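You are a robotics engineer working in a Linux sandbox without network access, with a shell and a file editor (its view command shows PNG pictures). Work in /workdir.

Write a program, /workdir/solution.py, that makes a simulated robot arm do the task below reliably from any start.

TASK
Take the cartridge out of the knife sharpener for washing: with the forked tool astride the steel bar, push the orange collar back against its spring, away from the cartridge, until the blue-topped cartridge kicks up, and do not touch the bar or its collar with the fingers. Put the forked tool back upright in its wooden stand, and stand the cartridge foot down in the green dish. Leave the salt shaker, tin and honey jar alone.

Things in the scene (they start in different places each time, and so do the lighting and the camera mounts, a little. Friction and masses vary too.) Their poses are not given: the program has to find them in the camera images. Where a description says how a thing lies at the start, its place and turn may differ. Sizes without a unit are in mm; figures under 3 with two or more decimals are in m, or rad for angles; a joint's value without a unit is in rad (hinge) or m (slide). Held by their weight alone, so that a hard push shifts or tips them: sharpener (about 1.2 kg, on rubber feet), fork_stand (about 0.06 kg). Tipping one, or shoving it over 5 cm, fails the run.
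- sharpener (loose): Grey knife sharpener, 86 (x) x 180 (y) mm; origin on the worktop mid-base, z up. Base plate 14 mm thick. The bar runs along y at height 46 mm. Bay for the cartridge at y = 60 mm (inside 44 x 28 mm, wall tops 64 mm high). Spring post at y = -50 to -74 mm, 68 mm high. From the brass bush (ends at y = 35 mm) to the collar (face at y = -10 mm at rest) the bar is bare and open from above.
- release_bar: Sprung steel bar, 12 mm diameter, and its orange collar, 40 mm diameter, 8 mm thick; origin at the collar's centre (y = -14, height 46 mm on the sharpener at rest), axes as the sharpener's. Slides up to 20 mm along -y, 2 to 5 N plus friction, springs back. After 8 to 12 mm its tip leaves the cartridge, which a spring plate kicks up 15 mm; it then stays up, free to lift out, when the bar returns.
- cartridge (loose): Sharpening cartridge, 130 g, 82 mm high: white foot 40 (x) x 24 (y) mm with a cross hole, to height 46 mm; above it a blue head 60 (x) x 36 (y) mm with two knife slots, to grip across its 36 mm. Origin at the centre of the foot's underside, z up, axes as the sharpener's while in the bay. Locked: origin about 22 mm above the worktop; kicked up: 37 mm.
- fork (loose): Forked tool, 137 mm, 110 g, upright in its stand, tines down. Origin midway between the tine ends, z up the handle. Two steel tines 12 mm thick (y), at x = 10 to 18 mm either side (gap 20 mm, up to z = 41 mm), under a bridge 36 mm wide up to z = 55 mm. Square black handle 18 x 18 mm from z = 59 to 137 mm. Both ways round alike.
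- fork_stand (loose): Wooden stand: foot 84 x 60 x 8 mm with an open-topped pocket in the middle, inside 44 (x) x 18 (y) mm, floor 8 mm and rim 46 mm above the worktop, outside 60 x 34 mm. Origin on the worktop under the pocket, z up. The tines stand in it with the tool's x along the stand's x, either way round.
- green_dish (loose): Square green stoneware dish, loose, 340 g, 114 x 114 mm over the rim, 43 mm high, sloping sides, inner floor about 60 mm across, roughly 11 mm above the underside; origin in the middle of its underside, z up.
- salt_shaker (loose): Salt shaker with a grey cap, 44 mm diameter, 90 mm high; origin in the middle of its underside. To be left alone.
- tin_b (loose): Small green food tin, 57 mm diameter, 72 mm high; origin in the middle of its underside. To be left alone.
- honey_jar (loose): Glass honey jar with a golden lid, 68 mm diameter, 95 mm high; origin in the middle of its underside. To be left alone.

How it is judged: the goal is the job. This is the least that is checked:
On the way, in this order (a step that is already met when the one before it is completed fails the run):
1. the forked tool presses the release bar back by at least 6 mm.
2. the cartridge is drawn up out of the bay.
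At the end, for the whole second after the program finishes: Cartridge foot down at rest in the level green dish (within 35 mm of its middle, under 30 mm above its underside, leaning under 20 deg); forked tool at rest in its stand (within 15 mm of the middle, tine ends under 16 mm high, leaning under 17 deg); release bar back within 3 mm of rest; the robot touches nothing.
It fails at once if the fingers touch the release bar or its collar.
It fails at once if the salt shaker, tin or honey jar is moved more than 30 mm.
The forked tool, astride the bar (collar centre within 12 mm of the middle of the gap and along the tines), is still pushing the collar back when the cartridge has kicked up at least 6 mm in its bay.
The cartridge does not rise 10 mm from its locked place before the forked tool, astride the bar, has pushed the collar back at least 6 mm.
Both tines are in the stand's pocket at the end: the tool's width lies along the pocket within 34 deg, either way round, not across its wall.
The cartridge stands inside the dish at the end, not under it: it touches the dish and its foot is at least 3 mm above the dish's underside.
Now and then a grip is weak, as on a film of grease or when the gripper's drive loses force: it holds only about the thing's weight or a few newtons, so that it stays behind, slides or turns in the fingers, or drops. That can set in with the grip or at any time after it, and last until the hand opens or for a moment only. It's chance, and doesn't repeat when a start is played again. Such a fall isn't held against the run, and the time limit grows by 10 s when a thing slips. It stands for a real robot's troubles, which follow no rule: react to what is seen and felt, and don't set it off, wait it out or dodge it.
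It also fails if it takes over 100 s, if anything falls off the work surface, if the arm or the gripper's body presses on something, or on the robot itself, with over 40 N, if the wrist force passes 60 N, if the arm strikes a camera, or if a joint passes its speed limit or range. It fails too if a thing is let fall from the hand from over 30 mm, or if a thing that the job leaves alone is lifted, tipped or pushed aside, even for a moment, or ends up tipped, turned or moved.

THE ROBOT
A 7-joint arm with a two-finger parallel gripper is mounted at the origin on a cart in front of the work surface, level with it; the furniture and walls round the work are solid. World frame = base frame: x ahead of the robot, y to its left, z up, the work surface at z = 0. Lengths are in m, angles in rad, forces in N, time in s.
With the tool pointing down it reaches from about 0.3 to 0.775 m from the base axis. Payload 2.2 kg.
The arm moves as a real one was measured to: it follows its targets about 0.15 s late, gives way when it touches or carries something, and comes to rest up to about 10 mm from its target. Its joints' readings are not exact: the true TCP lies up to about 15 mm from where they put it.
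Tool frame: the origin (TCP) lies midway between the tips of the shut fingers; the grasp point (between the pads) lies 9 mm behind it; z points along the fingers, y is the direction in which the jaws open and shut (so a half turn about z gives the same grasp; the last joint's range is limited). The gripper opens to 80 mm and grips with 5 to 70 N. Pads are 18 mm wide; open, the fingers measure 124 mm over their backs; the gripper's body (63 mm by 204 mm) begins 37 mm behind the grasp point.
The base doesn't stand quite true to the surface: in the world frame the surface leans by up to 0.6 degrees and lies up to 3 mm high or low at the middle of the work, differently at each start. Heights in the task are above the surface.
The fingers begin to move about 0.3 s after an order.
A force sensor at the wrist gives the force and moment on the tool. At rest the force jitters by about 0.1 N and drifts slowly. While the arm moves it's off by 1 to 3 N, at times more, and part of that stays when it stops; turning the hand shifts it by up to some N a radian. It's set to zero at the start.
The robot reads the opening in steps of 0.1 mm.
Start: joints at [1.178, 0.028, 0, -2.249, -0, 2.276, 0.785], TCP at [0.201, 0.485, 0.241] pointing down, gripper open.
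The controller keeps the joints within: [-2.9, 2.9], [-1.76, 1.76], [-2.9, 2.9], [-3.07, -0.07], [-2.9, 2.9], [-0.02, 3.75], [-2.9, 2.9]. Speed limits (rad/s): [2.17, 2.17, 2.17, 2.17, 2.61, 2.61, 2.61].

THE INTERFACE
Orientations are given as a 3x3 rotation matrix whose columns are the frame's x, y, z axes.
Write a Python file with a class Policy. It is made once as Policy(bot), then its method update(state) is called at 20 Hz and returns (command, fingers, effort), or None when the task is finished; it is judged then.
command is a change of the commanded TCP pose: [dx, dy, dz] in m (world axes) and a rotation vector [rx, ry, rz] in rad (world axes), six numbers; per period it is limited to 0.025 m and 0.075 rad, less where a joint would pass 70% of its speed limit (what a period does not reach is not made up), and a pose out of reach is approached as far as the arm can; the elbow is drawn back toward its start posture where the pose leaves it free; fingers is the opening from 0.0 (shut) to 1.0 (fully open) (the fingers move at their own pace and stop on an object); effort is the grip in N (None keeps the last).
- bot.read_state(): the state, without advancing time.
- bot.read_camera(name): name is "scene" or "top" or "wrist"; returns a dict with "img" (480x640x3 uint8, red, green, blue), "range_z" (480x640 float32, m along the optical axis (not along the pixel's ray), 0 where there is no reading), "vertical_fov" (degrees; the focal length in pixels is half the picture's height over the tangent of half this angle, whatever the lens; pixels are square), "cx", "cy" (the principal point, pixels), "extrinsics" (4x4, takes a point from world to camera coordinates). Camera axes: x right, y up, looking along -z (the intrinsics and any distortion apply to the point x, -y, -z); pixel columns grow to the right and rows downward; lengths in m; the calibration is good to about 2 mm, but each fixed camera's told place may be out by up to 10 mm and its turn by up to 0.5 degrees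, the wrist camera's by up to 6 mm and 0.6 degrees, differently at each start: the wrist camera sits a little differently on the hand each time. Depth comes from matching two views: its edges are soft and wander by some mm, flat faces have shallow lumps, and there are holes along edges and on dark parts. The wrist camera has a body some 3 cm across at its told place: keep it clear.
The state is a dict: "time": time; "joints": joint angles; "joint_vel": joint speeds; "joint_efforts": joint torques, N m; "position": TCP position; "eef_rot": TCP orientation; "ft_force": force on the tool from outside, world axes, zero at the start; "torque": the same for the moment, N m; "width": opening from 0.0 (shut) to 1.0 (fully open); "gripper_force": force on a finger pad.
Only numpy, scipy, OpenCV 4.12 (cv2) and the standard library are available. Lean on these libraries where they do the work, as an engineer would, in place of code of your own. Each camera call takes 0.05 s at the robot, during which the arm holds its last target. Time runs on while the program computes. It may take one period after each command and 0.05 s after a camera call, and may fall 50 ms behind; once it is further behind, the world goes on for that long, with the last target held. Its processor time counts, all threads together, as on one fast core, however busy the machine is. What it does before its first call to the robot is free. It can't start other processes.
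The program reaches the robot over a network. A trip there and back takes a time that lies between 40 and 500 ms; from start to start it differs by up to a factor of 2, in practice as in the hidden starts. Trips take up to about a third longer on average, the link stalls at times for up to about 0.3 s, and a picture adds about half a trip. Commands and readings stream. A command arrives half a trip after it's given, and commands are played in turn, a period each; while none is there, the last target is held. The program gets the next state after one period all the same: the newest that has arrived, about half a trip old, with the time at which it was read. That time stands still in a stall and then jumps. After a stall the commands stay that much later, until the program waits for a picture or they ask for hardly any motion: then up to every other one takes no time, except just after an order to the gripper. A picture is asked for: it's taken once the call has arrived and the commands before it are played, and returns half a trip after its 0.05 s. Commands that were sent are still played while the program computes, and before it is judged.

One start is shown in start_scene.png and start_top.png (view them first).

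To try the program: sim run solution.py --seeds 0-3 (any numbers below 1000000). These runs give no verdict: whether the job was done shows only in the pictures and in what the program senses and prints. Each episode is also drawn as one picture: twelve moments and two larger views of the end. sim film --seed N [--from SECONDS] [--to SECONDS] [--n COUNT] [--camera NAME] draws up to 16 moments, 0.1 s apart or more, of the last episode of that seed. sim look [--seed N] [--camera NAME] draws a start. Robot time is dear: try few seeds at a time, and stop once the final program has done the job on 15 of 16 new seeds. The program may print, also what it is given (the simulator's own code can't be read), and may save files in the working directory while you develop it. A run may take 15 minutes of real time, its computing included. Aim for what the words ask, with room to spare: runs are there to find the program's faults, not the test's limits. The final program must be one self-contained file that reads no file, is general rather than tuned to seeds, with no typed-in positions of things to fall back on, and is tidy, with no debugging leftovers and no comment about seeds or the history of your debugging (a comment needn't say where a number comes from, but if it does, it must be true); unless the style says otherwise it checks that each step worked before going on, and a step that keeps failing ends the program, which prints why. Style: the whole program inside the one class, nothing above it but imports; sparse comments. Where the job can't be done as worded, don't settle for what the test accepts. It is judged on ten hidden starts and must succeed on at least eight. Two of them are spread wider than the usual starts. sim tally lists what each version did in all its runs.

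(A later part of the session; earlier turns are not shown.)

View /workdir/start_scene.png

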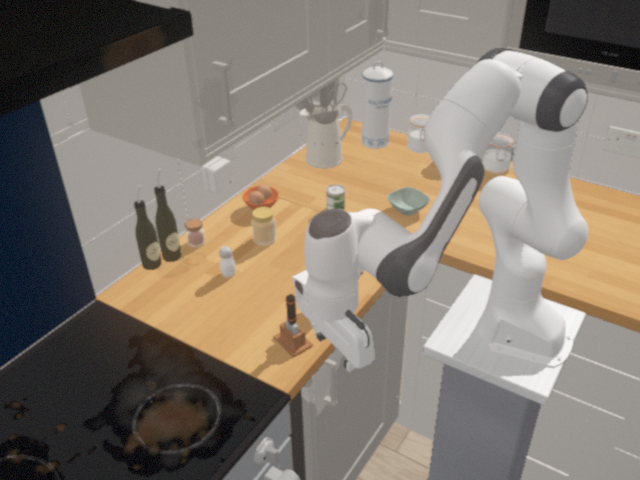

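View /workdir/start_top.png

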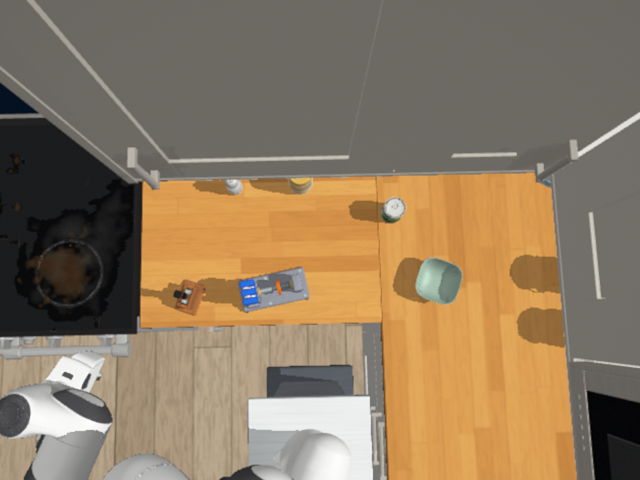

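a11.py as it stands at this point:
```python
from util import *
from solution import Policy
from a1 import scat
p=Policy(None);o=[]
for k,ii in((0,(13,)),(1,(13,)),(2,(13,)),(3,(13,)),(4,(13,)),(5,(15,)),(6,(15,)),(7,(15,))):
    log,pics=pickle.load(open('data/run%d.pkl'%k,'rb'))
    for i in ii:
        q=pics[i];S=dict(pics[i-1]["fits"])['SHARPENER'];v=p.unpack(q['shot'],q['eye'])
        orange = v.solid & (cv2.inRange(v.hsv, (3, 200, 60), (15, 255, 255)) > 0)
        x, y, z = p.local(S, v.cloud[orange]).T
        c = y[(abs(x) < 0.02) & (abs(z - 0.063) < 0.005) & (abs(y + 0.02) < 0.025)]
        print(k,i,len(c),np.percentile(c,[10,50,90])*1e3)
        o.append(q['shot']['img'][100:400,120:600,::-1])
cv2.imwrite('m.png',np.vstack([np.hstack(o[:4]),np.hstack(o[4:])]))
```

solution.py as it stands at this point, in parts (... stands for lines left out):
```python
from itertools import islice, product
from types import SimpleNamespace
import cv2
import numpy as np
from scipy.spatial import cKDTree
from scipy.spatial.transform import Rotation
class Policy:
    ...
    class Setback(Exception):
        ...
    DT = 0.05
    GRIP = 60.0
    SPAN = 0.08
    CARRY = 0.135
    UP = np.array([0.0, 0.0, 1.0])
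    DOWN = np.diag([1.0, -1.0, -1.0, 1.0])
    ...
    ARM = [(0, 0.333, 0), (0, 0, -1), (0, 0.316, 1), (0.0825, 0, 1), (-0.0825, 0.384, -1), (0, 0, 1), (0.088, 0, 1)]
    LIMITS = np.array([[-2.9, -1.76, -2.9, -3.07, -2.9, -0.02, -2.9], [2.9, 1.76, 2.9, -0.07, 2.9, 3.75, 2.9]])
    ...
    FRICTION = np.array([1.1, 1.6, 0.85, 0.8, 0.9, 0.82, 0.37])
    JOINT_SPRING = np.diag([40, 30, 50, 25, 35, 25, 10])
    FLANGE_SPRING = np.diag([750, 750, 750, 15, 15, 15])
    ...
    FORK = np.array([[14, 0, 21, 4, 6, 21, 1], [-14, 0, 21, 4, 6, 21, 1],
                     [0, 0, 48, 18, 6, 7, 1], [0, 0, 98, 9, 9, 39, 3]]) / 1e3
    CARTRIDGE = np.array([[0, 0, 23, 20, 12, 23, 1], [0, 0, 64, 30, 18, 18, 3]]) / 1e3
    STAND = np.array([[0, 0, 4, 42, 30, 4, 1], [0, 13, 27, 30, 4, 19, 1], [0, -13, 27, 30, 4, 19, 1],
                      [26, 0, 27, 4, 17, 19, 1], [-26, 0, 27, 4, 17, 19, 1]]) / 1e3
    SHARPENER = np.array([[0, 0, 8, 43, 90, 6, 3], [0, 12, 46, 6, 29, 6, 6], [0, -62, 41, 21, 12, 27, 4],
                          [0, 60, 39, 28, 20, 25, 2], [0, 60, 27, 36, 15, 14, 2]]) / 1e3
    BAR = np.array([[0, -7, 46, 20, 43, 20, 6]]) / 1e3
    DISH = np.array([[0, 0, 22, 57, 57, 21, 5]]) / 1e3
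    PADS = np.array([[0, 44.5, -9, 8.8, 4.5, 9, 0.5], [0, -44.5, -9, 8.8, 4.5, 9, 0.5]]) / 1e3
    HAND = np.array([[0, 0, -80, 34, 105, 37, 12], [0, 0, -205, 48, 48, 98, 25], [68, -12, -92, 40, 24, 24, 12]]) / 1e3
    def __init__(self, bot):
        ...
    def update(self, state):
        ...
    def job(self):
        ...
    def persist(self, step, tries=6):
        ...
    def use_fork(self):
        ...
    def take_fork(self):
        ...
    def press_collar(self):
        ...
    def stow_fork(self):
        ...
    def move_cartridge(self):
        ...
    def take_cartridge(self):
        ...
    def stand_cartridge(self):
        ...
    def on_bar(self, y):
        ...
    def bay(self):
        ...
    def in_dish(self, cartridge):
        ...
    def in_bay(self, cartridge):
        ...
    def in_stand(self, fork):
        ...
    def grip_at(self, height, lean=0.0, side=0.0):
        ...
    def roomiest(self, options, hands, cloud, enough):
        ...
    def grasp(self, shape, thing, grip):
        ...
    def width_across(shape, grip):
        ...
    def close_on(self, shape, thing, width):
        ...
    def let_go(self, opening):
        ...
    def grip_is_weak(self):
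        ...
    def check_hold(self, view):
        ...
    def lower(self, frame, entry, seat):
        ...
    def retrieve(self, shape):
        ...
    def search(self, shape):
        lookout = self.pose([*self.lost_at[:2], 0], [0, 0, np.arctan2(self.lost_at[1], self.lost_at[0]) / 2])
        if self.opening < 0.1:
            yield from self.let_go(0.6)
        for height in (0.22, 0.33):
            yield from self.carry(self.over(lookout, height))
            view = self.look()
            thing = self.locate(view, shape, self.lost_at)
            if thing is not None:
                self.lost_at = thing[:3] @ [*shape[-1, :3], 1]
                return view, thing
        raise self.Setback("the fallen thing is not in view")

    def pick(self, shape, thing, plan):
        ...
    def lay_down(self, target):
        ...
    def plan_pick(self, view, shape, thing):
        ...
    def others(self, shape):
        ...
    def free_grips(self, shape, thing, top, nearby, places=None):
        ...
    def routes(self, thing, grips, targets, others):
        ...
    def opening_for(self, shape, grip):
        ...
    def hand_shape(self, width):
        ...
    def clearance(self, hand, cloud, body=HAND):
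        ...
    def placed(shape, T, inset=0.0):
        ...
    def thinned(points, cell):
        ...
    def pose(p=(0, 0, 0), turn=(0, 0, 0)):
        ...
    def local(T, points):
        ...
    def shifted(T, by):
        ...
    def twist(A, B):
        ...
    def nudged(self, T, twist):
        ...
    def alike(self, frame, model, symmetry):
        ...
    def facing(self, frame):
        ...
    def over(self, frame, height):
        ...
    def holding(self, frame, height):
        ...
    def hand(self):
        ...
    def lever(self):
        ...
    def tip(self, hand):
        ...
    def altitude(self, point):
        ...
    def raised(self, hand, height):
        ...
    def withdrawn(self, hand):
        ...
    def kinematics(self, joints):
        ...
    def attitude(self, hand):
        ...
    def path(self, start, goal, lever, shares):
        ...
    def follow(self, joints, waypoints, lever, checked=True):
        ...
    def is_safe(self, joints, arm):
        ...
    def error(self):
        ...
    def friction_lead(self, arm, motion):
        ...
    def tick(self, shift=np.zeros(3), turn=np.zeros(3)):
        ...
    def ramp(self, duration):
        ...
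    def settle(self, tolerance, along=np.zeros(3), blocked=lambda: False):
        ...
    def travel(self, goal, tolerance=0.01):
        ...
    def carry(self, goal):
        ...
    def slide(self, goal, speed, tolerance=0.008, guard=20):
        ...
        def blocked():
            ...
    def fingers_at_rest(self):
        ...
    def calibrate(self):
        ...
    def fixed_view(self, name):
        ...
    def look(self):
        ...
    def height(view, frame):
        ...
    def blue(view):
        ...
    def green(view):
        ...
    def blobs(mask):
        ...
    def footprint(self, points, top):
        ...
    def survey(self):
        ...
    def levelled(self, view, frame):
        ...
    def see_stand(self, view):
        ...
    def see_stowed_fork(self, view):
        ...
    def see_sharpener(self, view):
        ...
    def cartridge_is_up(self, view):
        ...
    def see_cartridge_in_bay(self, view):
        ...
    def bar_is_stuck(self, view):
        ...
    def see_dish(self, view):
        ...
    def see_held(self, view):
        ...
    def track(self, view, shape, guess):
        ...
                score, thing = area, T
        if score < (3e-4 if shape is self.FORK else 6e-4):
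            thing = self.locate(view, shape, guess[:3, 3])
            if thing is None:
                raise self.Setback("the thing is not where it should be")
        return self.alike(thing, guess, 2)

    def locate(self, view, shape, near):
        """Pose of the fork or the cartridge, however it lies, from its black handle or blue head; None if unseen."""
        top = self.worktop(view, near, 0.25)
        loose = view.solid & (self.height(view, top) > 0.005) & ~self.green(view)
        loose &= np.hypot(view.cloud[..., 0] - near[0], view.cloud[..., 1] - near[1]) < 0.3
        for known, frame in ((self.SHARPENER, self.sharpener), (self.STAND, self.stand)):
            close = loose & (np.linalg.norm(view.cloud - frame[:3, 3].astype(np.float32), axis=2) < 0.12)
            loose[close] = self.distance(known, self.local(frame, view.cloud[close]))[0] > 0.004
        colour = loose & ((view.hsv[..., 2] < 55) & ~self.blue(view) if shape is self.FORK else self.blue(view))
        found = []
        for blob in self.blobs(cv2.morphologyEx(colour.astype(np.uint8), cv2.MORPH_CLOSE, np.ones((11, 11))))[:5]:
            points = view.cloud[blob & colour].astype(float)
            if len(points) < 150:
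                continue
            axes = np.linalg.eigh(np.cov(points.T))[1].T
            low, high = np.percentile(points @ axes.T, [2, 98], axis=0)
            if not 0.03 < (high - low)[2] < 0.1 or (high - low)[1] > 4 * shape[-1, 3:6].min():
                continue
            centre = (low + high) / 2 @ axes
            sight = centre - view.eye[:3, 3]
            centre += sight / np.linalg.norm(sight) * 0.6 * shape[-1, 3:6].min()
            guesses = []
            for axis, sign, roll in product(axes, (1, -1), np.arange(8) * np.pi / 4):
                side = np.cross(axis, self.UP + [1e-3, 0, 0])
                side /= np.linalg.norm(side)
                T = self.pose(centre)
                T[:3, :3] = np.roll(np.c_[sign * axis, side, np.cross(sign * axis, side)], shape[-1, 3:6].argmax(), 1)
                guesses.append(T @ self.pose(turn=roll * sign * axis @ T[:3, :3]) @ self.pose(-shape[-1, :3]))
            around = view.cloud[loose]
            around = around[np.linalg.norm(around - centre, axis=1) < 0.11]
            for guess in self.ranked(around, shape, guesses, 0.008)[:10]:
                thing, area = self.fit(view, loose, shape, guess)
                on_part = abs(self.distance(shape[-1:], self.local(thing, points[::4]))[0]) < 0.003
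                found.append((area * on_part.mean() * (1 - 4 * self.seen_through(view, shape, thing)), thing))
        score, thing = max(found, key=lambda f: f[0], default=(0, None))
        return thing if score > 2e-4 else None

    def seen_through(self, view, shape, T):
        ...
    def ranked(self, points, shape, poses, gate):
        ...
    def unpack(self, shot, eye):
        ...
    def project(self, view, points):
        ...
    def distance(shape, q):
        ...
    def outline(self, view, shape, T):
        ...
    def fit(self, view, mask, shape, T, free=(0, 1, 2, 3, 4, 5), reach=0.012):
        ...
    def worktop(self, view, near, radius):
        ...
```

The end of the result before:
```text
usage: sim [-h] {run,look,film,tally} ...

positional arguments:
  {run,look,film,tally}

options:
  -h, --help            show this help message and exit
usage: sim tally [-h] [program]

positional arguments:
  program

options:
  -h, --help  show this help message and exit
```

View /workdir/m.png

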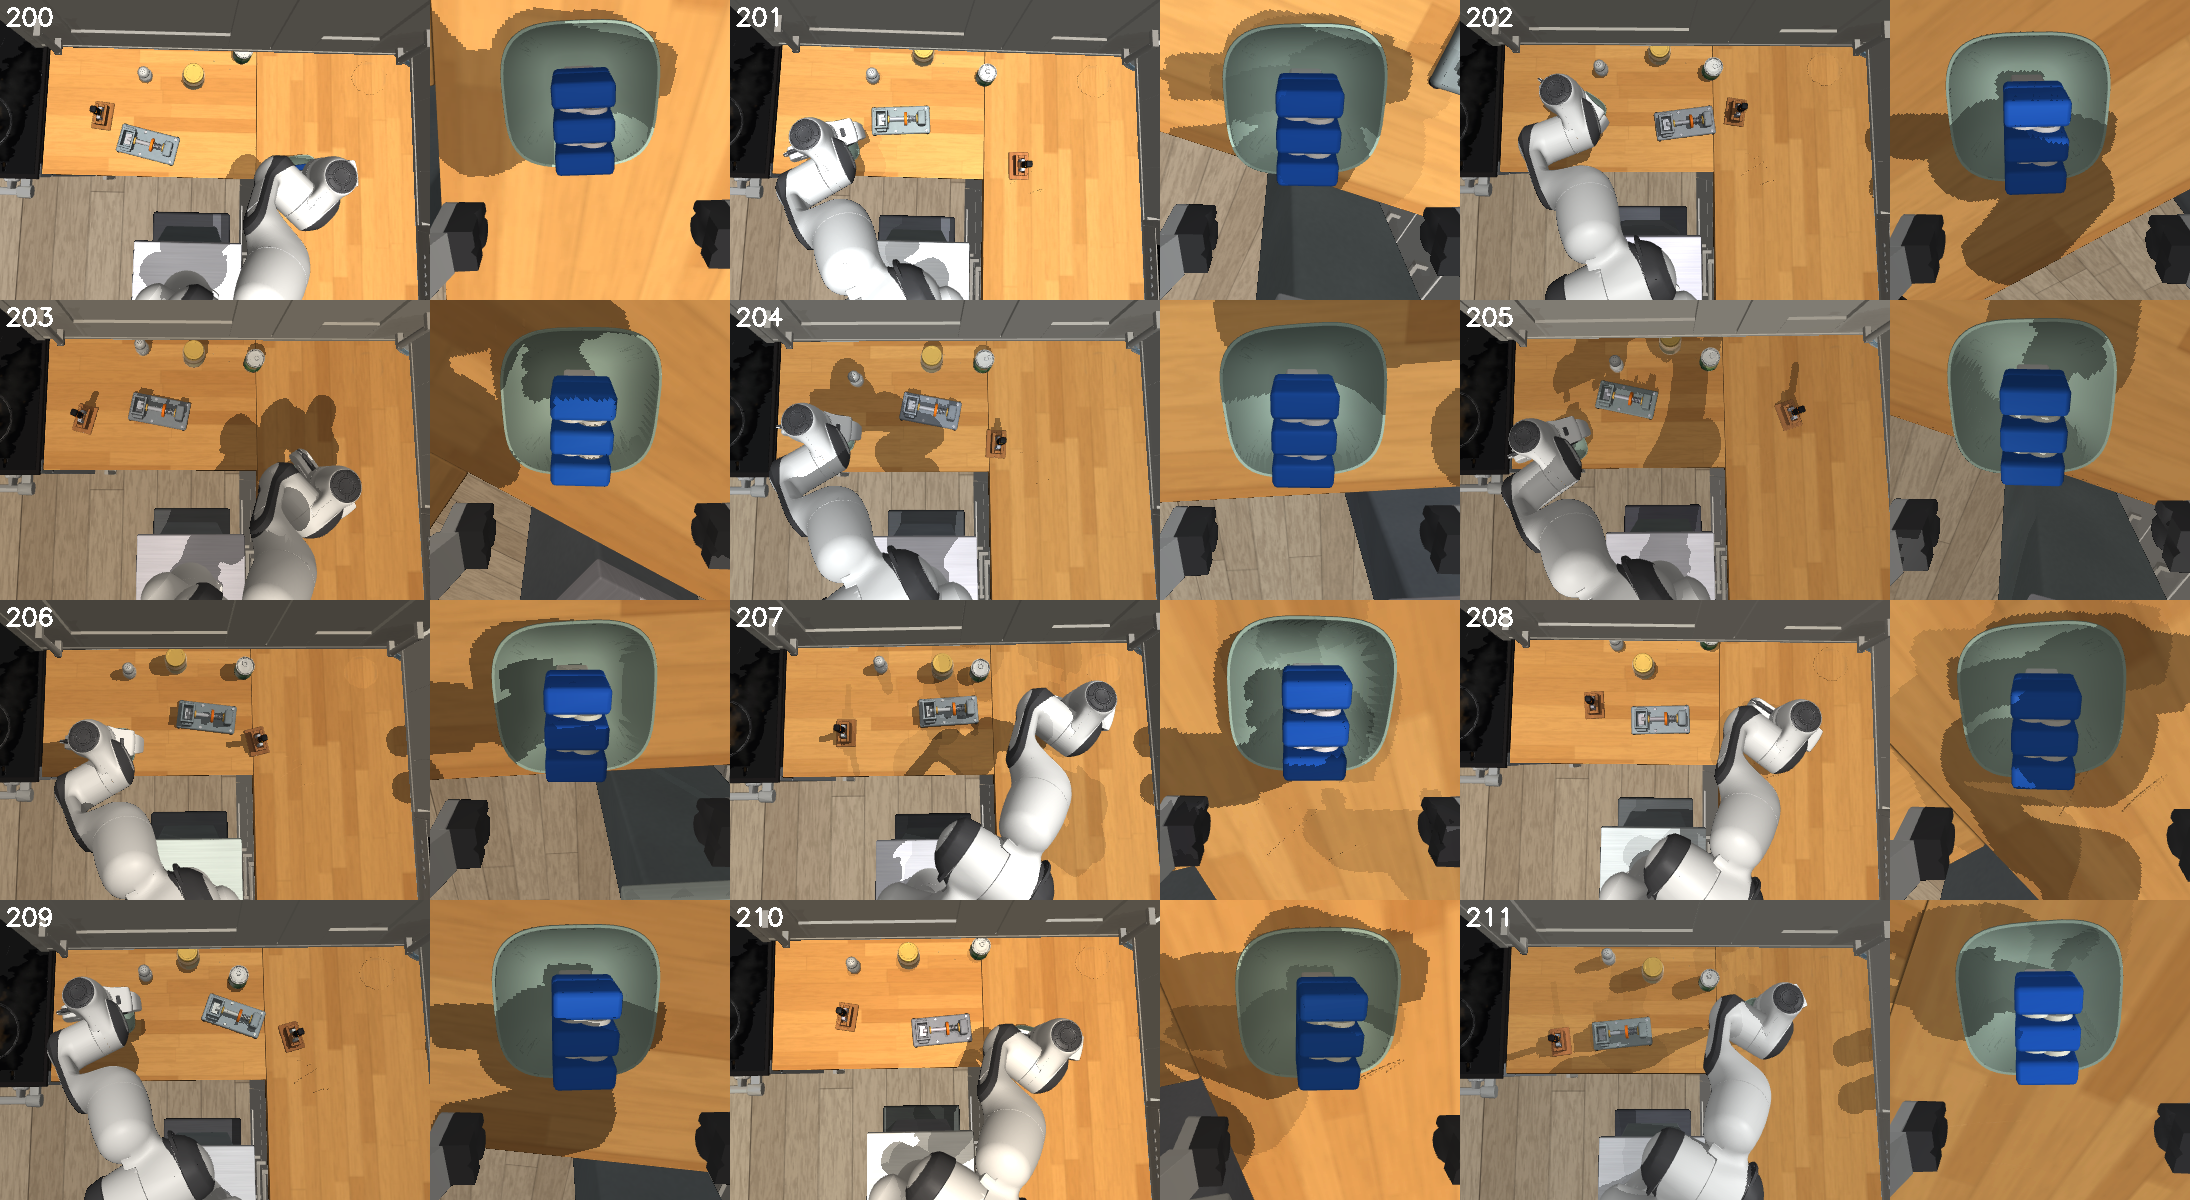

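```bash
cd /workdir && sim film --seed 205 --from 33 --to 43 --n 16 --camera wrist; sim film --seed 205 --from 33 --to 43 --n 16 --camera scene;  sim tally solution.py
```

```text
picture: /workdir/pics/part_8_205.png
picture: /workdir/pics/part_9_205.png
versions 1-2: 3 runs
version 3, dev.py: 8 runs, on seeds 1-8; peak wrist force 8 N, highest fall 9 mm, largest shift of a thing to be left alone 0 mm
version 4, dev.py: 2 runs, on seeds 7-8; peak wrist force 11 N, highest fall 0 mm, largest shift of a thing to be left alone 0 mm
version 5, dev.py: 2 runs, on seeds 7-8; peak wrist force 4 N, highest fall 0 mm, largest shift of a thing to be left alone 0 mm
version 6, dev.py: 3 runs, on seeds 9-11; peak wrist force 3 N, highest fall 83 mm, largest shift of a thing to be left alone 0 mm
version 7, dev.py: 2 runs, on seeds 12-13; peak wrist force 5 N, highest fall 532 mm, largest shift of a thing to be left alone 0 mm
version 8, dev.py: 3 runs, on seeds 9-11; peak wrist force 9 N, highest fall 536 mm, largest shift of a thing to be left alone 0 mm
version 9, dev.py: 2 runs, on seeds 14-15; peak wrist force 21 N, highest fall 6 mm, largest shift of a thing to be left alone 0 mm
version 10, dev.py: 2 runs, on seeds 16-17; peak wrist force 11 N, highest fall 114 mm, largest shift of a thing to be left alone 0 mm
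version 11, dev.py: 1 runs, on seeds 18; peak wrist force 6 N, highest fall 14 mm, largest shift of a thing to be left alone 0 mm
version 12, dev.py: 2 runs, on seeds 19-20; peak wrist force 5 N, highest fall 10 mm, largest shift of a thing to be left alone 0 mm
version 13, dev.py: 6 runs, on seeds 100-105; peak wrist force 7 N, highest fall 0 mm, largest shift of a thing to be left alone 0 mm
version 14, solution.py as it stands: 12 runs, on seeds 200-211; peak wrist force 11 N, highest fall 0 mm, largest shift of a thing to be left alone 1 mm
```

View /workdir/pics/part_8_205.png

View /workdir/pics/part_9_205.png

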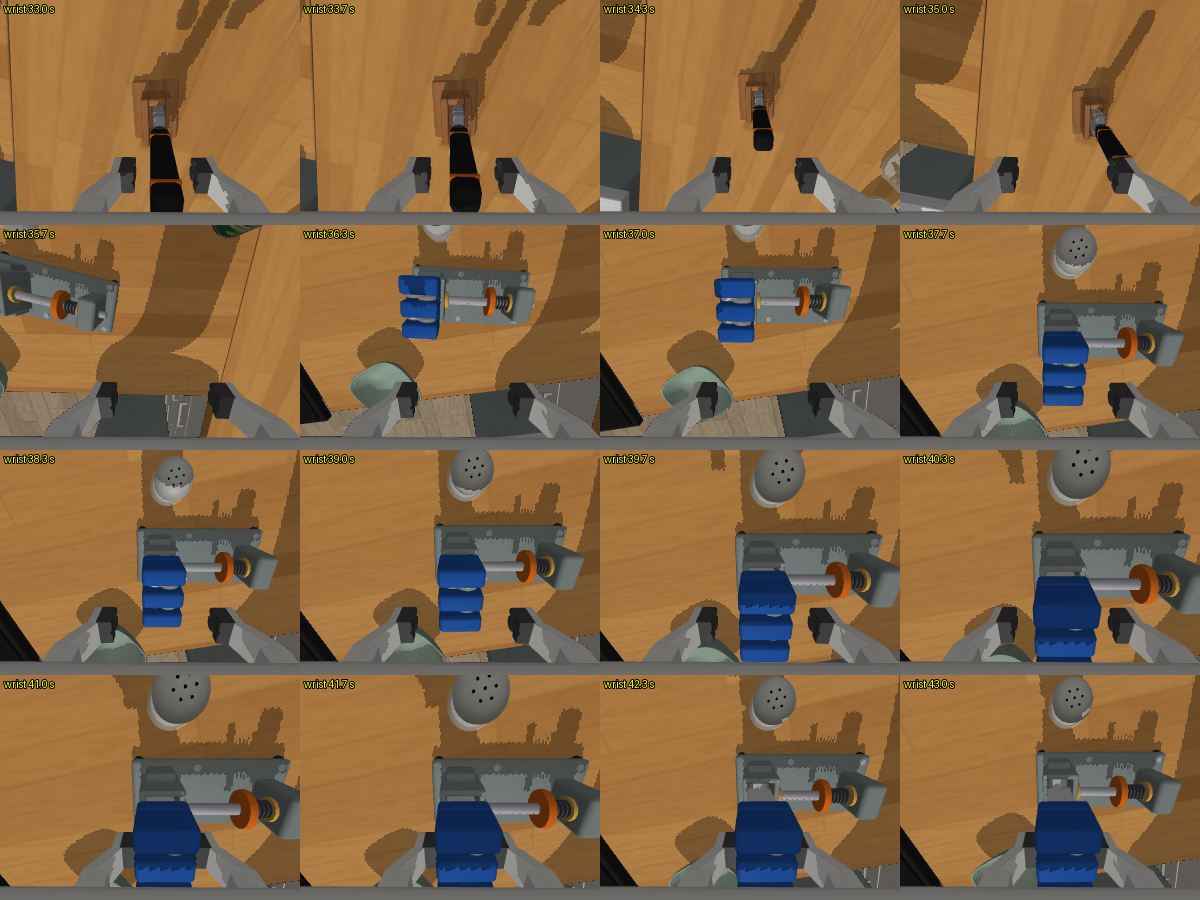

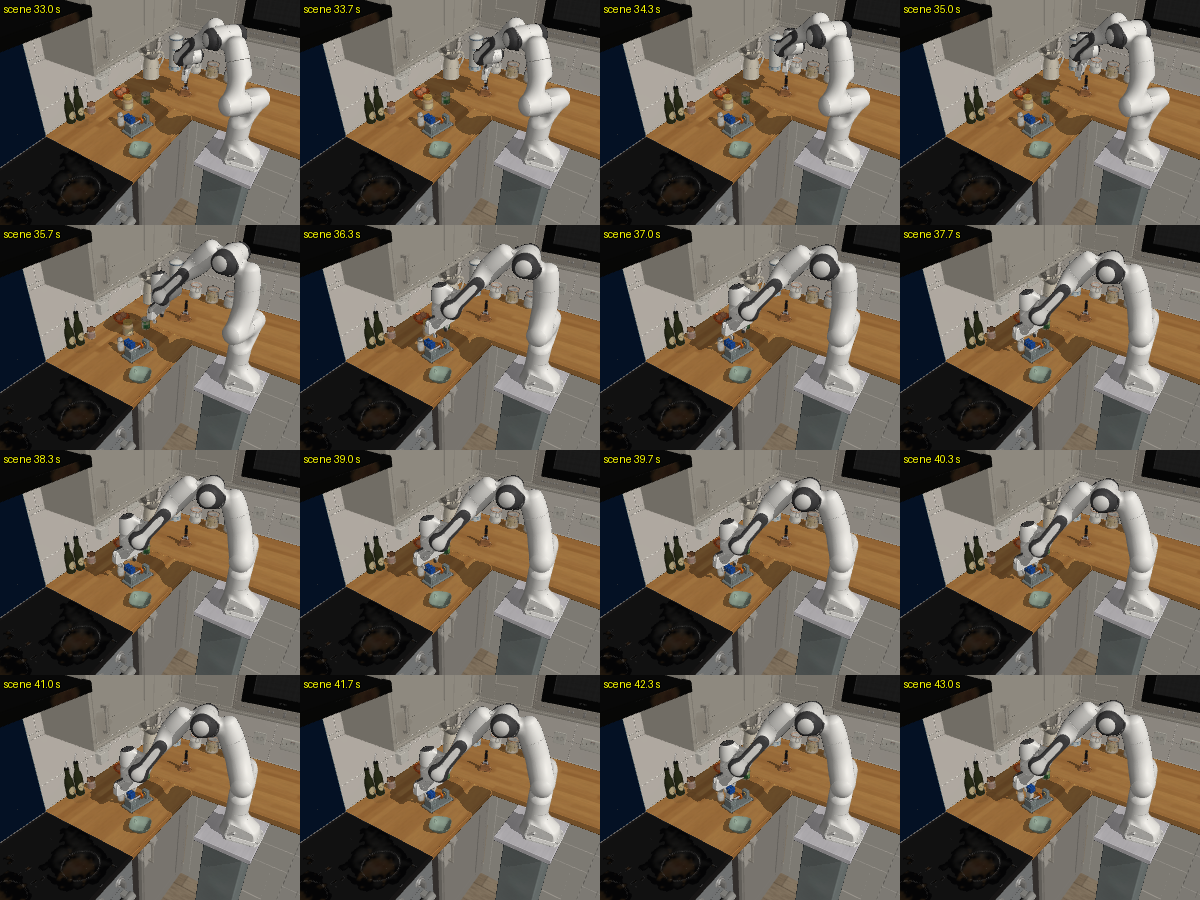

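```bash
cd /workdir && for s in $(seq 200 211); do sim film --seed $s --from 0 --to 100 --n 4 --camera top; done; python3 -c "
import cv2,glob
print([cv2.imread(f).shape for f in glob.glob('pics/part_*_200.png')])"
```

```text
picture: /workdir/pics/part_10_200.png
picture: /workdir/pics/part_11_201.png
picture: /workdir/pics/part_12_202.png
picture: /workdir/pics/part_13_203.png
picture: /workdir/pics/part_14_204.png
picture: /workdir/pics/part_15_205.png
picture: /workdir/pics/part_16_206.png
picture: /workdir/pics/part_17_207.png
picture: /workdir/pics/part_18_208.png
picture: /workdir/pics/part_19_209.png
picture: /workdir/pics/part_20_210.png
picture: /workdir/pics/part_21_211.png
[(900, 1200, 3)]
```

```bash
cd /workdir && python3 - <<'E'
import cv2,glob,numpy as np
o=[]
for k,s in enumerate(range(200,212)):
    im=cv2.imread('pics/part_%d_%d.png'%(10+k,s)).astype(int)
    a=im[:450,:600];b=im[450:,600:]
    d=np.clip(abs(a-b)*6,0,255)
    c=np.vstack([b[140:240,190:390],d[140:240,190:390]]).astype('u1')
    c=cv2.resize(c,None,fx=2.4,fy=2.4,interpolation=cv2.INTER_NEAREST)
    cv2.putText(c,str(s),(5,25),0,.8,(255,255,255),2);o.append(c)
cv2.imwrite('m.png',np.vstack([np.hstack(o[i:i+4]) for i in range(0,12,4)]))
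E
```

View /workdir/m.png

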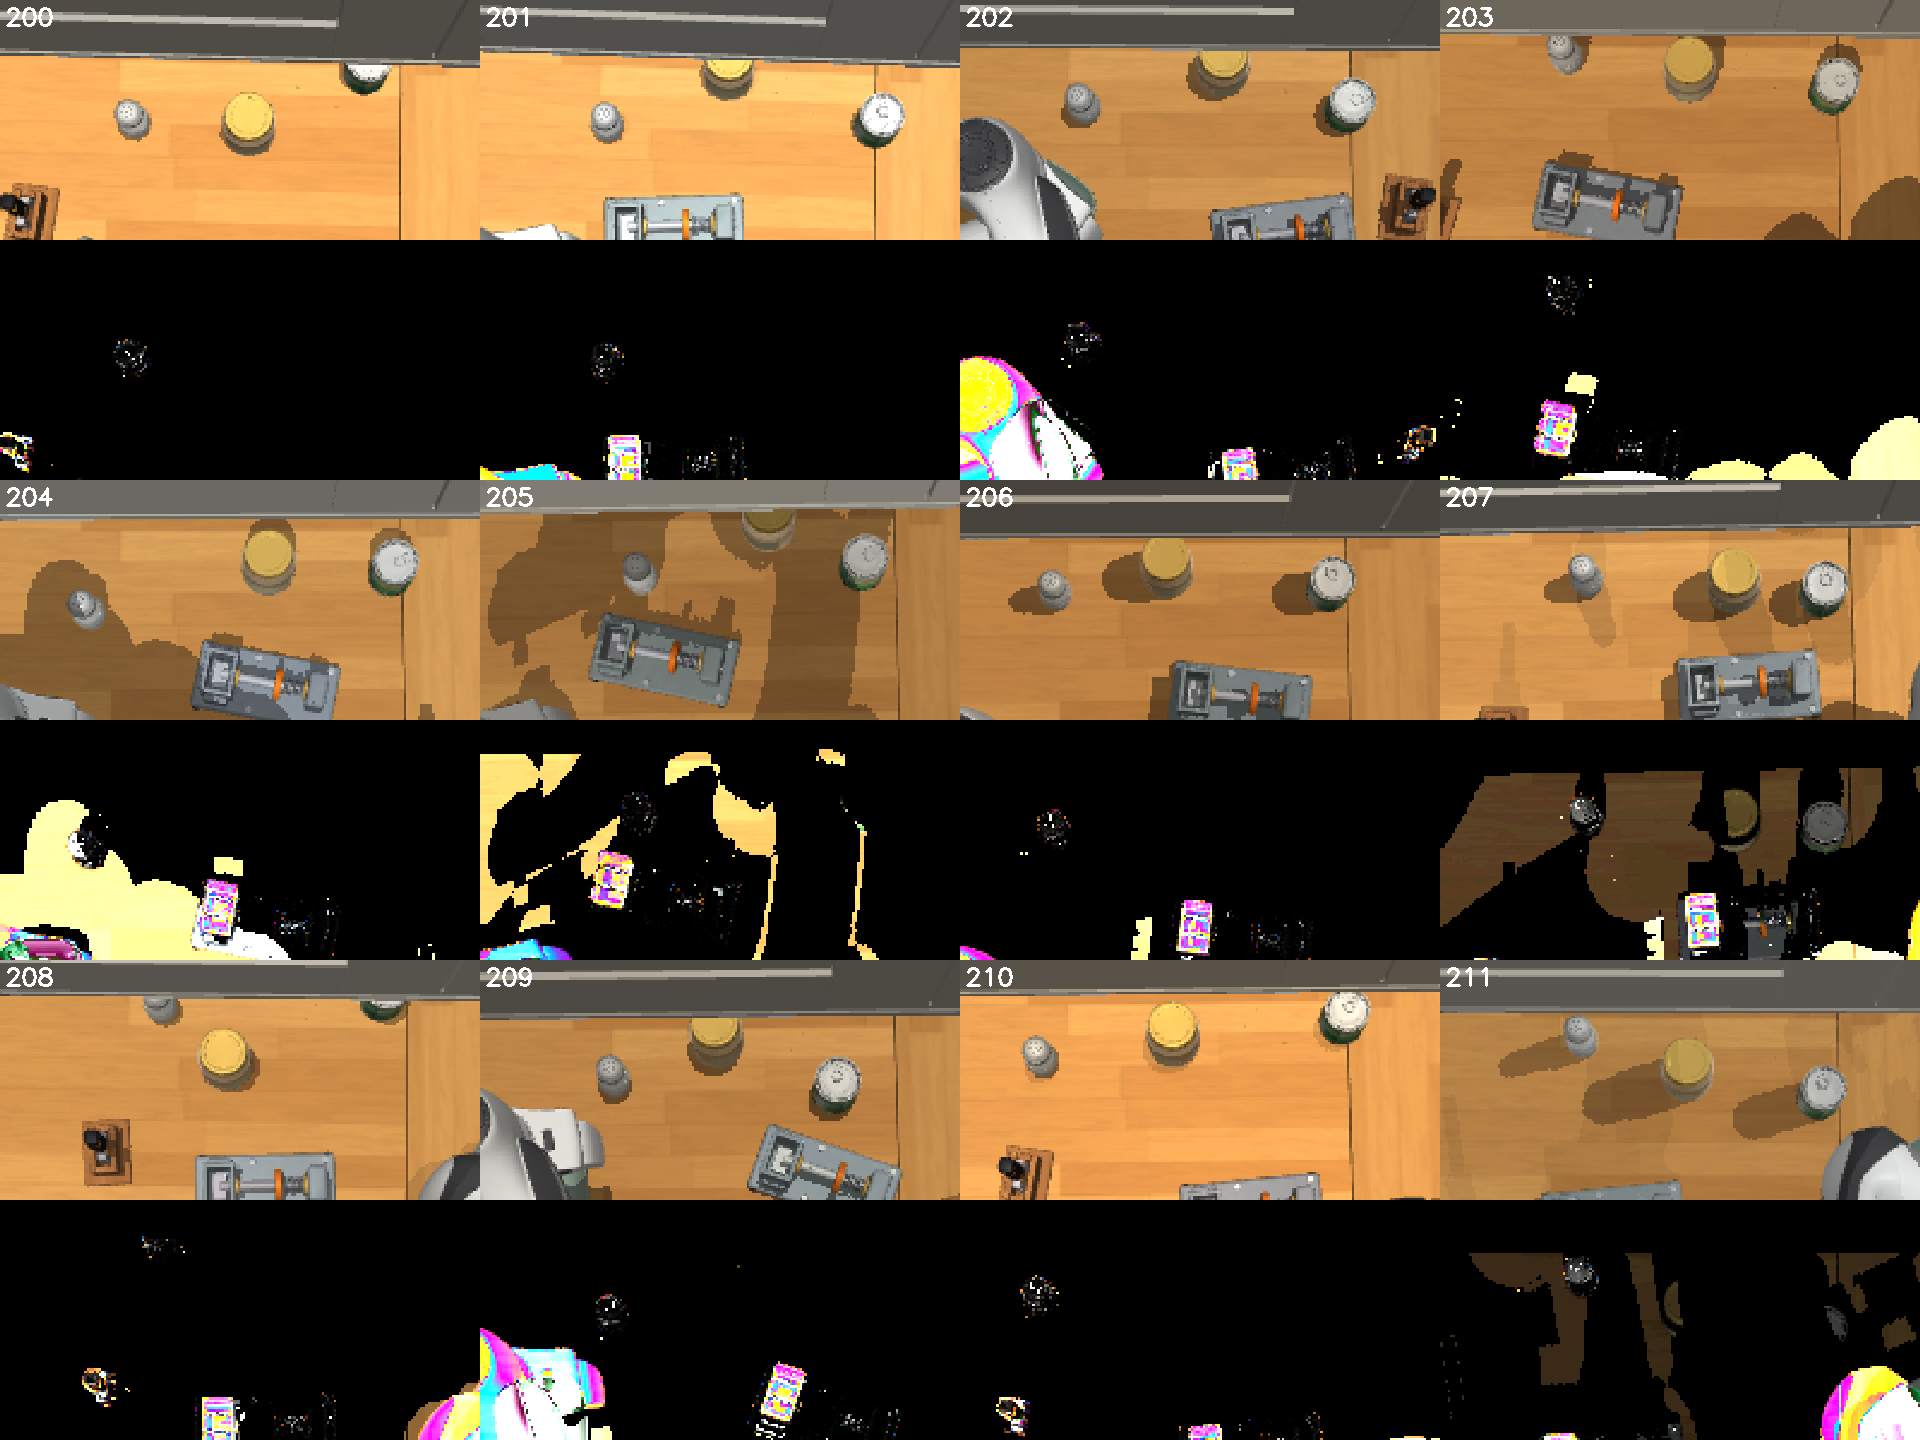

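```bash
cd /workdir && cp solution.py v14.py && python3 - <<'E'
s=open('solution.py').read()
def r(a,b):
    global s
    assert s.count(a)==1,a
    s=s.replace(a,b)
r("""            thing = self.locate(view, shape, self.lost_at)
            if thing is not None:
                self.lost_at""","""            thing = self.left_behind(view, shape)
            if thing is None:
                thing = self.locate(view, shape, self.lost_at)
            if thing is not None:
                self.lost_at""")
r("""    def locate(self, view, shape, near):
""","""    def left_behind(self, view, shape):
        \"\"\"Pose of the fork if it stands in its stand, or of the cartridge if it is in its bay; else None.\"\"\"
        if shape is self.FORK:
            mask, seat, seated = self.height(view, self.stand) > 0.05, self.stand @ self.pose([0, 0, 0.008]), self.in_stand
        else:
            mask, seat, seated = self.blue(view), self.bay() @ self.pose([0, 0, 0.037]), self.in_bay
        thing, area = self.fit(view, mask, shape, seat, range(5))
        print('   ',round(area*1e4,1),seated(thing),round(self.seen_through(view, shape, thing),2),(np.linalg.inv(seat)@thing)[:3,2:].T.round(3).tolist())
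        return thing if area > 2e-4 and seated(thing) and self.seen_through(view, shape, thing) < 0.1 else None

    def locate(self, view, shape, near):
""")
open('t15.py','w').write(s)
E
cat > d2.py <<'E'
import pickle,numpy as np,cv2,re,glob
from t15 import Policy
rng=np.random.default_rng(0)
for k in list(range(12,31)):
  try: log,pics=pickle.load(open('data/run%d.pkl'%k,'rb'))
  except Exception: continue
  p=Policy(None);st=sh_=None
  for i,q in enumerate(pics):
    f=dict(q['fits'])
    st=f.get('STAND',st);sh_=f.get('SHARPENER',sh_)
    if q['name']!='wrist' or 'eye' not in q or st is None: continue
    if q['state']['position'][2]<.16 or q['state']['gripper_force']>5: continue
    s=dict(q['shot']);s['range_z']=s['range_z'].astype('f4')
    v=p.unpack(s,q['eye'])
    p.stand=p.shifted(st,rng.normal(0,.002,3))
    print(k,i,'FORK',list(f),'dist',np.linalg.norm(q['state']['position'][:2]-st[:2,3]).round(2),end='');r=p.left_behind(v,p.FORK)
    if sh_ is not None:
        p.sharpener=p.shifted(sh_,rng.normal(0,.002,3))
        print(k,i,'   CART','dist',np.linalg.norm(q['state']['position'][:2]-p.bay()[:2,3]).round(2),end='');r=p.left_behind(v,p.CARTRIDGE)
E
python3 d2.py
```

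```text
12 3 FORK ['STAND', 'FORK'] dist 0.02    5.9 True 0.0 [[0.004, 0.0, 1.0], [-0.001, 0.0, -0.001]]
12 4 FORK ['STAND', 'FORK'] dist 0.0    6.2 True 0.0 [[0.002, -0.002, 1.0], [-0.001, 0.001, -0.0]]
12 6 FORK ['FORK'] dist 0.29    1.4 False 0.26 [[0.073, -0.429, 0.9], [0.004, 0.024, 0.004]]
12 7 FORK ['FORK'] dist 0.3    0.4 True 0.0 [[0.099, 0.065, 0.993], [-0.003, 0.008, 0.0]]
12 8 FORK ['FORK'] dist 0.3    0.6 True 0.0 [[0.117, 0.028, 0.993], [-0.001, 0.01, 0.001]]
12 9 FORK ['FORK'] dist 0.3    0.0 True 0.0 [[0.0, 0.0, 1.0], [0.0, 0.0, 0.0]]
13 3 FORK ['STAND', 'FORK'] dist 0.0    6.7 True 0.0 [[0.001, -0.001, 1.0], [-0.001, -0.002, 0.001]]
13 4 FORK ['STAND', 'FORK'] dist 0.0    6.5 True 0.0 [[-0.003, 0.003, 1.0], [-0.002, 0.002, -0.0]]
13 6 FORK ['FORK'] dist 0.28    0.1 True 0.34 [[0.029, 0.06, 0.998], [0.009, 0.001, -0.005]]
14 3 FORK ['STAND', 'FORK'] dist 0.01    7.2 True 0.0 [[-0.0, 0.002, 1.0], [0.002, 0.001, -0.0]]
14 4 FORK ['STAND', 'FORK'] dist 0.0    7.3 True 0.0 [[-0.001, 0.001, 1.0], [0.002, 0.0, 0.0]]
14 6 FORK ['FORK'] dist 0.35    0.0 True 0.0 [[0.0, -0.0, 1.0], [0.0, 0.0, -0.0]]
15 3 FORK ['STAND', 'FORK'] dist 0.01    5.1 True 0.0 [[0.002, 0.001, 1.0], [0.001, 0.001, -0.002]]
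15 4 FORK ['STAND', 'FORK'] dist 0.0    6.3 True 0.0 [[-0.003, 0.003, 1.0], [-0.003, 0.001, -0.003]]
15 11 FORK ['STAND', 'FORK'] dist 0.0    6.5 True 0.0 [[-0.002, 0.014, 1.0], [-0.001, -0.004, -0.001]]
15 11    CART dist 0.44    0.0 True 0.0 [[-0.0, 0.0, 1.0], [-0.0, -0.0, -0.0]]
15 12 FORK ['SHARPENER'] dist 0.43    0.0 True 0.0 [[0.0, 0.0, 1.0], [0.0, 0.0, -0.0]]
15 12    CART dist 0.03    13.1 True 0.0 [[0.002, 0.002, 1.0], [0.002, 0.002, -0.001]]
15 15 FORK ['CARTRIDGE'] dist 0.69    0.0 True 0.0 [[0.0, 0.0, 1.0], [0.0, 0.0, 0.0]]
15 15    CART dist 0.29    0.0 True 0.0 [[-0.0, 0.0, 1.0], [0.0, -0.0, 0.0]]
16 3 FORK ['STAND', 'FORK'] dist 0.0    7.0 True 0.0 [[0.004, -0.001, 1.0], [0.0, 0.002, -0.004]]
16 4 FORK ['STAND', 'FORK'] dist 0.0    5.8 True 0.0 [[0.001, -0.002, 1.0], [0.001, -0.0, 0.0]]
16 7 FORK ['STAND', 'FORK'] dist 0.0    5.9 True 0.0 [[0.001, 0.003, 1.0], [-0.001, -0.003, -0.001]]
16 8 FORK ['STAND', 'FORK'] dist 0.0    6.5 True 0.0 [[0.001, 0.005, 1.0], [0.005, 0.001, -0.002]]
16 9 FORK ['STAND', 'FORK'] dist 0.0    5.8 True 0.0 [[-0.001, 0.001, 1.0], [-0.001, 0.002, -0.004]]
16 16 FORK ['STAND', 'FORK'] dist 0.0    5.5 True 0.0 [[-0.0, 0.008, 1.0], [0.006, 0.001, -0.002]]
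16 16    CART dist 0.32    0.0 True 0.0 [[0.0, -0.0, 1.0], [-0.0, 0.0, 0.0]]
16 17 FORK ['SHARPENER'] dist 0.31    0.0 True 0.0 [[0.0, 0.0, 1.0], [0.0, 0.0, 0.0]]
16 17    CART dist 0.05    12.0 True 0.01 [[-0.002, 0.002, 1.0], [0.003, 0.0, -0.001]]
17 3 FORK ['STAND', 'FORK'] dist 0.0    6.3 True 0.0 [[-0.002, -0.0, 1.0], [-0.002, 0.002, -0.003]]
17 4 FORK ['STAND', 'FORK'] dist 0.0    6.5 True 0.0 [[0.001, 0.001, 1.0], [-0.001, -0.003, 0.001]]
19 3 FORK ['STAND', 'FORK'] dist 0.04    4.9 True 0.0 [[0.007, -0.003, 1.0], [0.002, -0.001, -0.002]]
19 4 FORK ['STAND', 'FORK'] dist 0.0    7.2 True 0.0 [[-0.0, 0.003, 1.0], [0.0, 0.001, 0.003]]
19 11 FORK ['STAND', 'FORK'] dist 0.0    7.3 True 0.0 [[-0.001, 0.004, 1.0], [0.003, -0.003, -0.002]]
19 11    CART dist 0.22    13.5 True 0.0 [[-0.015, 0.003, 1.0], [0.007, 0.006, 0.0]]
19 12 FORK ['SHARPENER'] dist 0.22    2.2 True 0.0 [[-0.006, 0.002, 1.0], [-0.002, 0.0, -0.002]]
19 12    CART dist 0.0    13.6 True 0.0 [[-0.001, 0.004, 1.0], [0.005, 0.002, 0.002]]
20 3 FORK ['STAND', 'FORK'] dist 0.1    4.5 True 0.0 [[0.002, -0.006, 1.0], [-0.0, 0.001, -0.0]]
20 4 FORK ['STAND', 'FORK'] dist 0.0    6.8 True 0.0 [[-0.002, 0.004, 1.0], [-0.001, 0.001, -0.003]]
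20 9 FORK ['FORK'] dist 0.11    0.0 True 0.9 [[-0.0, 0.0, 1.0], [-0.0, -0.0, 0.0]]
20 9    CART dist 0.21    2.1 True 0.07 [[0.013, -0.059, 0.998], [-0.002, 0.005, 0.003]]
20 14 FORK ['FORK'] dist 0.15    0.0 True 0.28 [[-0.0, 0.0, 1.0], [-0.0, 0.0, 0.0]]
20 14    CART dist 0.21    2.1 True 0.04 [[0.091, 0.01, 0.996], [0.001, 0.004, 0.001]]
20 20 FORK ['STAND', 'FORK'] dist 0.01    13.1 True 0.0 [[0.0, -0.001, 1.0], [0.004, 0.004, -0.0]]
20 20    CART dist 0.26    0.0 True 1.0 [[0.0, -0.0, 1.0], [-0.0, 0.0, -0.0]]
20 21 FORK ['SHARPENER'] dist 0.26    0.0 True 0.0 [[-0.0, -0.0, 1.0], [0.0, 0.0, -0.0]]
20 21    CART dist 0.03    12.9 True 0.01 [[-0.002, 0.004, 1.0], [0.005, -0.0, -0.0]]
21 3 FORK ['STAND', 'FORK'] dist 0.02    5.3 True 0.0 [[-0.0, 0.003, 1.0], [-0.0, -0.001, -0.001]]
21 4 FORK ['STAND', 'FORK'] dist 0.0    6.4 True 0.0 [[-0.003, -0.018, 1.0], [-0.0, 0.003, 0.004]]
21 9 FORK ['FORK'] dist 0.04    0.0 True 0.94 [[-0.0, 0.0, 1.0], [-0.0, 0.0, -0.0]]
21 9    CART dist 0.34    0.0 True 0.0 [[0.0, 0.0, 1.0], [0.0, 0.0, 0.0]]
21 15 FORK ['STAND', 'FORK'] dist 0.0    11.5 True 0.0 [[0.002, -0.001, 1.0], [-0.002, 0.003, 0.003]]
21 15    CART dist 0.39    0.0 True 1.0 [[0.0, 0.0, 1.0], [0.0, 0.0, 0.0]]
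21 16 FORK ['SHARPENER'] dist 0.38    0.0 True 0.0 [[-0.0, -0.0, 1.0], [0.0, 0.0, 0.0]]
21 16    CART dist 0.05    12.1 True 0.01 [[-0.001, -0.0, 1.0], [0.001, 0.003, -0.003]]
22 3 FORK ['STAND', 'FORK'] dist 0.01    7.3 True 0.0 [[0.0, 0.005, 1.0], [-0.0, -0.0, 0.003]]
22 4 FORK ['STAND', 'FORK'] dist 0.0    7.1 True 0.0 [[-0.001, -0.002, 1.0], [-0.003, -0.002, -0.002]]
22 11 FORK ['STAND', 'FORK'] dist 0.0    6.3 True 0.0 [[0.002, 0.003, 1.0], [0.001, -0.003, -0.0]]
22 11    CART dist 0.25    0.0 True 0.0 [[0.0, 0.0, 1.0], [-0.0, -0.0, -0.0]]
22 12 FORK ['SHARPENER'] dist 0.26    0.0 True 0.0 [[0.0, -0.0, 1.0], [0.0, 0.0, -0.0]]
22 12    CART dist 0.01    13.9 True 0.0 [[-0.0, 0.004, 1.0], [-0.0, 0.003, -0.0]]
22 15 FORK ['CARTRIDGE'] dist 0.27    4.7 True 0.0 [[0.033, -0.006, 0.999], [0.008, 0.001, 0.001]]
22 15    CART dist 0.02    0.0 True 0.44 [[-0.0, 0.0, 1.0], [0.0, -0.0, 0.0]]
22 16 FORK ['CARTRIDGE'] dist 0.21    0.0 True 0.0 [[0.0, -0.0, 1.0], [-0.0, 0.0, -0.0]]
22 16    CART dist 0.05    0.0 True 0.46 [[-0.0, 0.0, 1.0], [0.0, 0.0, 0.0]]
22 22 FORK ['CARTRIDGE'] dist 0.48    0.0 True 0.0 [[0.0, -0.0, 1.0], [0.0, -0.0, -0.0]]
22 22    CART dist 0.23    0.0 True 0.54 [[-0.0, 0.0, 1.0], [0.0, 0.0, -0.0]]
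22 29 FORK ['CARTRIDGE'] dist 0.54    0.0 True 0.0 [[0.0, -0.0, 1.0], [-0.0, -0.0, -0.0]]
22 29    CART dist 0.29    0.0 True 0.0 [[-0.0, 0.0, 1.0], [0.0, 0.0, 0.0]]
23 3 FORK ['STAND', 'FORK'] dist 0.07    2.7 True 0.0 [[0.001, 0.007, 1.0], [0.002, 0.0, -0.003]]
23 4 FORK ['STAND', 'FORK'] dist 0.0    6.7 True 0.0 [[-0.001, 0.001, 1.0], [-0.001, -0.005, 0.001]]
23 11 FORK ['STAND', 'FORK'] dist 0.0    6.2 True 0.0 [[0.001, 0.001, 1.0], [0.0, -0.001, -0.001]]
23 11    CART dist 0.26    0.0 True 0.0 [[0.0, 0.0, 1.0], [0.0, -0.0, 0.0]]
23 12 FORK ['SHARPENER'] dist 0.26    0.0 True 0.0 [[0.0, -0.0, 1.0], [0.0, 0.0, 0.0]]
23 12    CART dist 0.04    12.0 True 0.01 [[-0.001, 0.001, 1.0], [0.001, -0.001, 0.001]]
23 18 FORK ['CARTRIDGE'] dist 0.56    0.0 True 0.0 [[0.0, -0.0, 1.0], [0.0, -0.0, -0.0]]
23 18    CART dist 0.32    0.0 True 0.0 [[-0.0, 0.0, 1.0], [0.0, -0.0, -0.0]]
24 3 FORK ['STAND', 'FORK'] dist 0.04    5.1 True 0.0 [[0.003, 0.001, 1.0], [0.001, -0.003, -0.003]]
24 4 FORK ['STAND', 'FORK'] dist 0.01    7.0 True 0.0 [[0.004, 0.0, 1.0], [0.003, 0.001, 0.003]]
24 11 FORK ['STAND', 'FORK'] dist 0.0    6.4 True 0.0 [[-0.0, 0.005, 1.0], [0.007, 0.004, 0.002]]
24 11    CART dist 0.37    0.0 True 0.0 [[0.0, -0.0, 1.0], [-0.0, -0.0, 0.0]]
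24 12 FORK ['SHARPENER'] dist 0.37    0.0 True 0.0 [[-0.0, -0.0, 1.0], [0.0, -0.0, -0.0]]
24 12    CART dist 0.01    13.6 True 0.0 [[-0.0, -0.004, 1.0], [0.002, -0.003, 0.001]]
24 18 FORK ['CARTRIDGE'] dist 0.66    0.0 True 0.03 [[-0.0, -0.0, 1.0], [0.0, -0.0, 0.0]]
24 18    CART dist 0.29    0.0 True 0.0 [[-0.0, 0.0, 1.0], [0.0, 0.0, 0.0]]
25 3 FORK ['STAND', 'FORK'] dist 0.03    5.2 True 0.0 [[0.001, -0.002, 1.0], [-0.001, 0.002, -0.0]]
25 4 FORK ['STAND', 'FORK'] dist 0.01    6.6 True 0.0 [[-0.002, 0.0, 1.0], [0.0, -0.005, 0.001]]
25 11 FORK ['STAND', 'FORK'] dist 0.01    6.7 True 0.0 [[-0.0, 0.003, 1.0], [0.003, 0.0, 0.001]]
25 11    CART dist 0.43    0.0 True 0.0 [[0.0, 0.0, 1.0], [0.0, 0.0, -0.0]]
25 12 FORK ['SHARPENER'] dist 0.43    0.0 True 0.0 [[-0.0, -0.0, 1.0], [0.0, 0.0, 0.0]]
25 12    CART dist 0.01    13.7 True 0.01 [[0.0, -0.008, 1.0], [-0.006, 0.001, 0.002]]
26 3 FORK ['STAND', 'FORK'] dist 0.04    5.5 True 0.0 [[0.006, 0.005, 1.0], [0.003, 0.001, 0.0]]
26 4 FORK ['STAND', 'FORK'] dist 0.0    7.4 True 0.0 [[-0.0, 0.002, 1.0], [-0.0, 0.001, 0.003]]
26 11 FORK ['STAND', 'FORK'] dist 0.0    7.0 True 0.0 [[-0.002, 0.004, 1.0], [-0.0, -0.002, 0.001]]
26 11    CART dist 0.37    0.0 True 0.0 [[-0.0, 0.0, 1.0], [0.0, 0.0, 0.0]]
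26 12 FORK ['SHARPENER'] dist 0.38    0.0 True 0.0 [[-0.0, 0.0, 1.0], [0.0, 0.0, -0.0]]
26 12    CART dist 0.01    13.5 True 0.01 [[-0.001, -0.004, 1.0], [0.001, 0.0, 0.003]]
27 3 FORK ['STAND', 'FORK'] dist 0.02    7.2 True 0.0 [[0.0, -0.005, 1.0], [0.002, -0.002, -0.001]]
27 4 FORK ['STAND', 'FORK'] dist 0.0    7.7 True 0.0 [[-0.002, 0.002, 1.0], [0.002, -0.002, 0.001]]
27 11 FORK ['STAND', 'FORK'] dist 0.0    7.7 True 0.0 [[-0.002, 0.005, 1.0], [-0.0, 0.001, -0.001]]
27 11    CART dist 0.43    0.0 True 0.0 [[0.0, -0.0, 1.0], [0.0, -0.0, 0.0]]
27 12 FORK ['SHARPENER'] dist 0.41    0.0 True 0.0 [[-0.0, -0.0, 1.0], [0.0, 0.0, -0.0]]
27 12    CART dist 0.04    12.1 True 0.01 [[-0.002, -0.001, 1.0], [-0.0, 0.003, 0.0]]
28 3 FORK ['STAND', 'FORK'] dist 0.04    4.0 True 0.0 [[0.012, 0.003, 1.0], [-0.002, -0.0, 0.001]]
28 4 FORK ['STAND', 'FORK'] dist 0.0    6.0 True 0.0 [[-0.001, 0.0, 1.0], [-0.003, 0.002, -0.002]]
28 11 FORK ['STAND', 'FORK'] dist 0.0    6.4 True 0.0 [[0.003, 0.007, 1.0], [0.001, 0.001, 0.001]]
28 11    CART dist 0.21    4.4 True 0.0 [[-0.006, -0.037, 0.999], [0.01, 0.002, 0.001]]
28 12 FORK ['SHARPENER'] dist 0.21    3.0 False 0.0 [[-0.262, -0.014, 0.965], [0.007, 0.003, 0.002]]
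28 12    CART dist 0.01    13.3 True 0.0 [[-0.003, -0.001, 1.0], [-0.002, 0.002, -0.0]]
29 3 FORK ['STAND', 'FORK'] dist 0.03    6.7 True 0.0 [[0.003, 0.002, 1.0], [0.001, -0.0, 0.0]]
29 4 FORK ['STAND', 'FORK'] dist 0.0    7.3 True 0.0 [[-0.004, 0.0, 1.0], [-0.001, 0.002, -0.002]]
29 11 FORK ['STAND', 'FORK'] dist 0.0    7.2 True 0.0 [[-0.001, 0.007, 1.0], [0.004, -0.001, 0.001]]
29 11    CART dist 0.17    14.9 True 0.0 [[0.005, -0.005, 1.0], [0.005, 0.005, -0.001]]
29 12 FORK ['SHARPENER'] dist 0.17    8.5 True 0.0 [[0.013, 0.002, 1.0], [-0.0, 0.001, -0.002]]
29 12    CART dist 0.01    13.6 True 0.0 [[-0.004, -0.001, 1.0], [-0.002, 0.0, 0.001]]
30 3 FORK ['STAND', 'FORK'] dist 0.01    6.7 True 0.0 [[0.0, -0.004, 1.0], [0.003, 0.001, -0.0]]
30 4 FORK ['STAND', 'FORK'] dist 0.0    6.4 True 0.0 [[-0.002, -0.003, 1.0], [-0.003, -0.001, 0.003]]
30 11 FORK ['STAND', 'FORK'] dist 0.0    6.2 True 0.0 [[-0.003, 0.004, 1.0], [-0.003, -0.0, 0.001]]
30 11    CART dist 0.39    0.0 True 0.0 [[-0.0, -0.0, 1.0], [0.0, -0.0, 0.0]]
30 12 FORK ['SHARPENER'] dist 0.39    0.0 True 0.0 [[-0.0, -0.0, 1.0], [0.0, 0.0, 0.0]]
30 12    CART dist 0.01    13.1 True 0.0 [[-0.002, 0.011, 1.0], [0.002, -0.004, -0.002]]
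```

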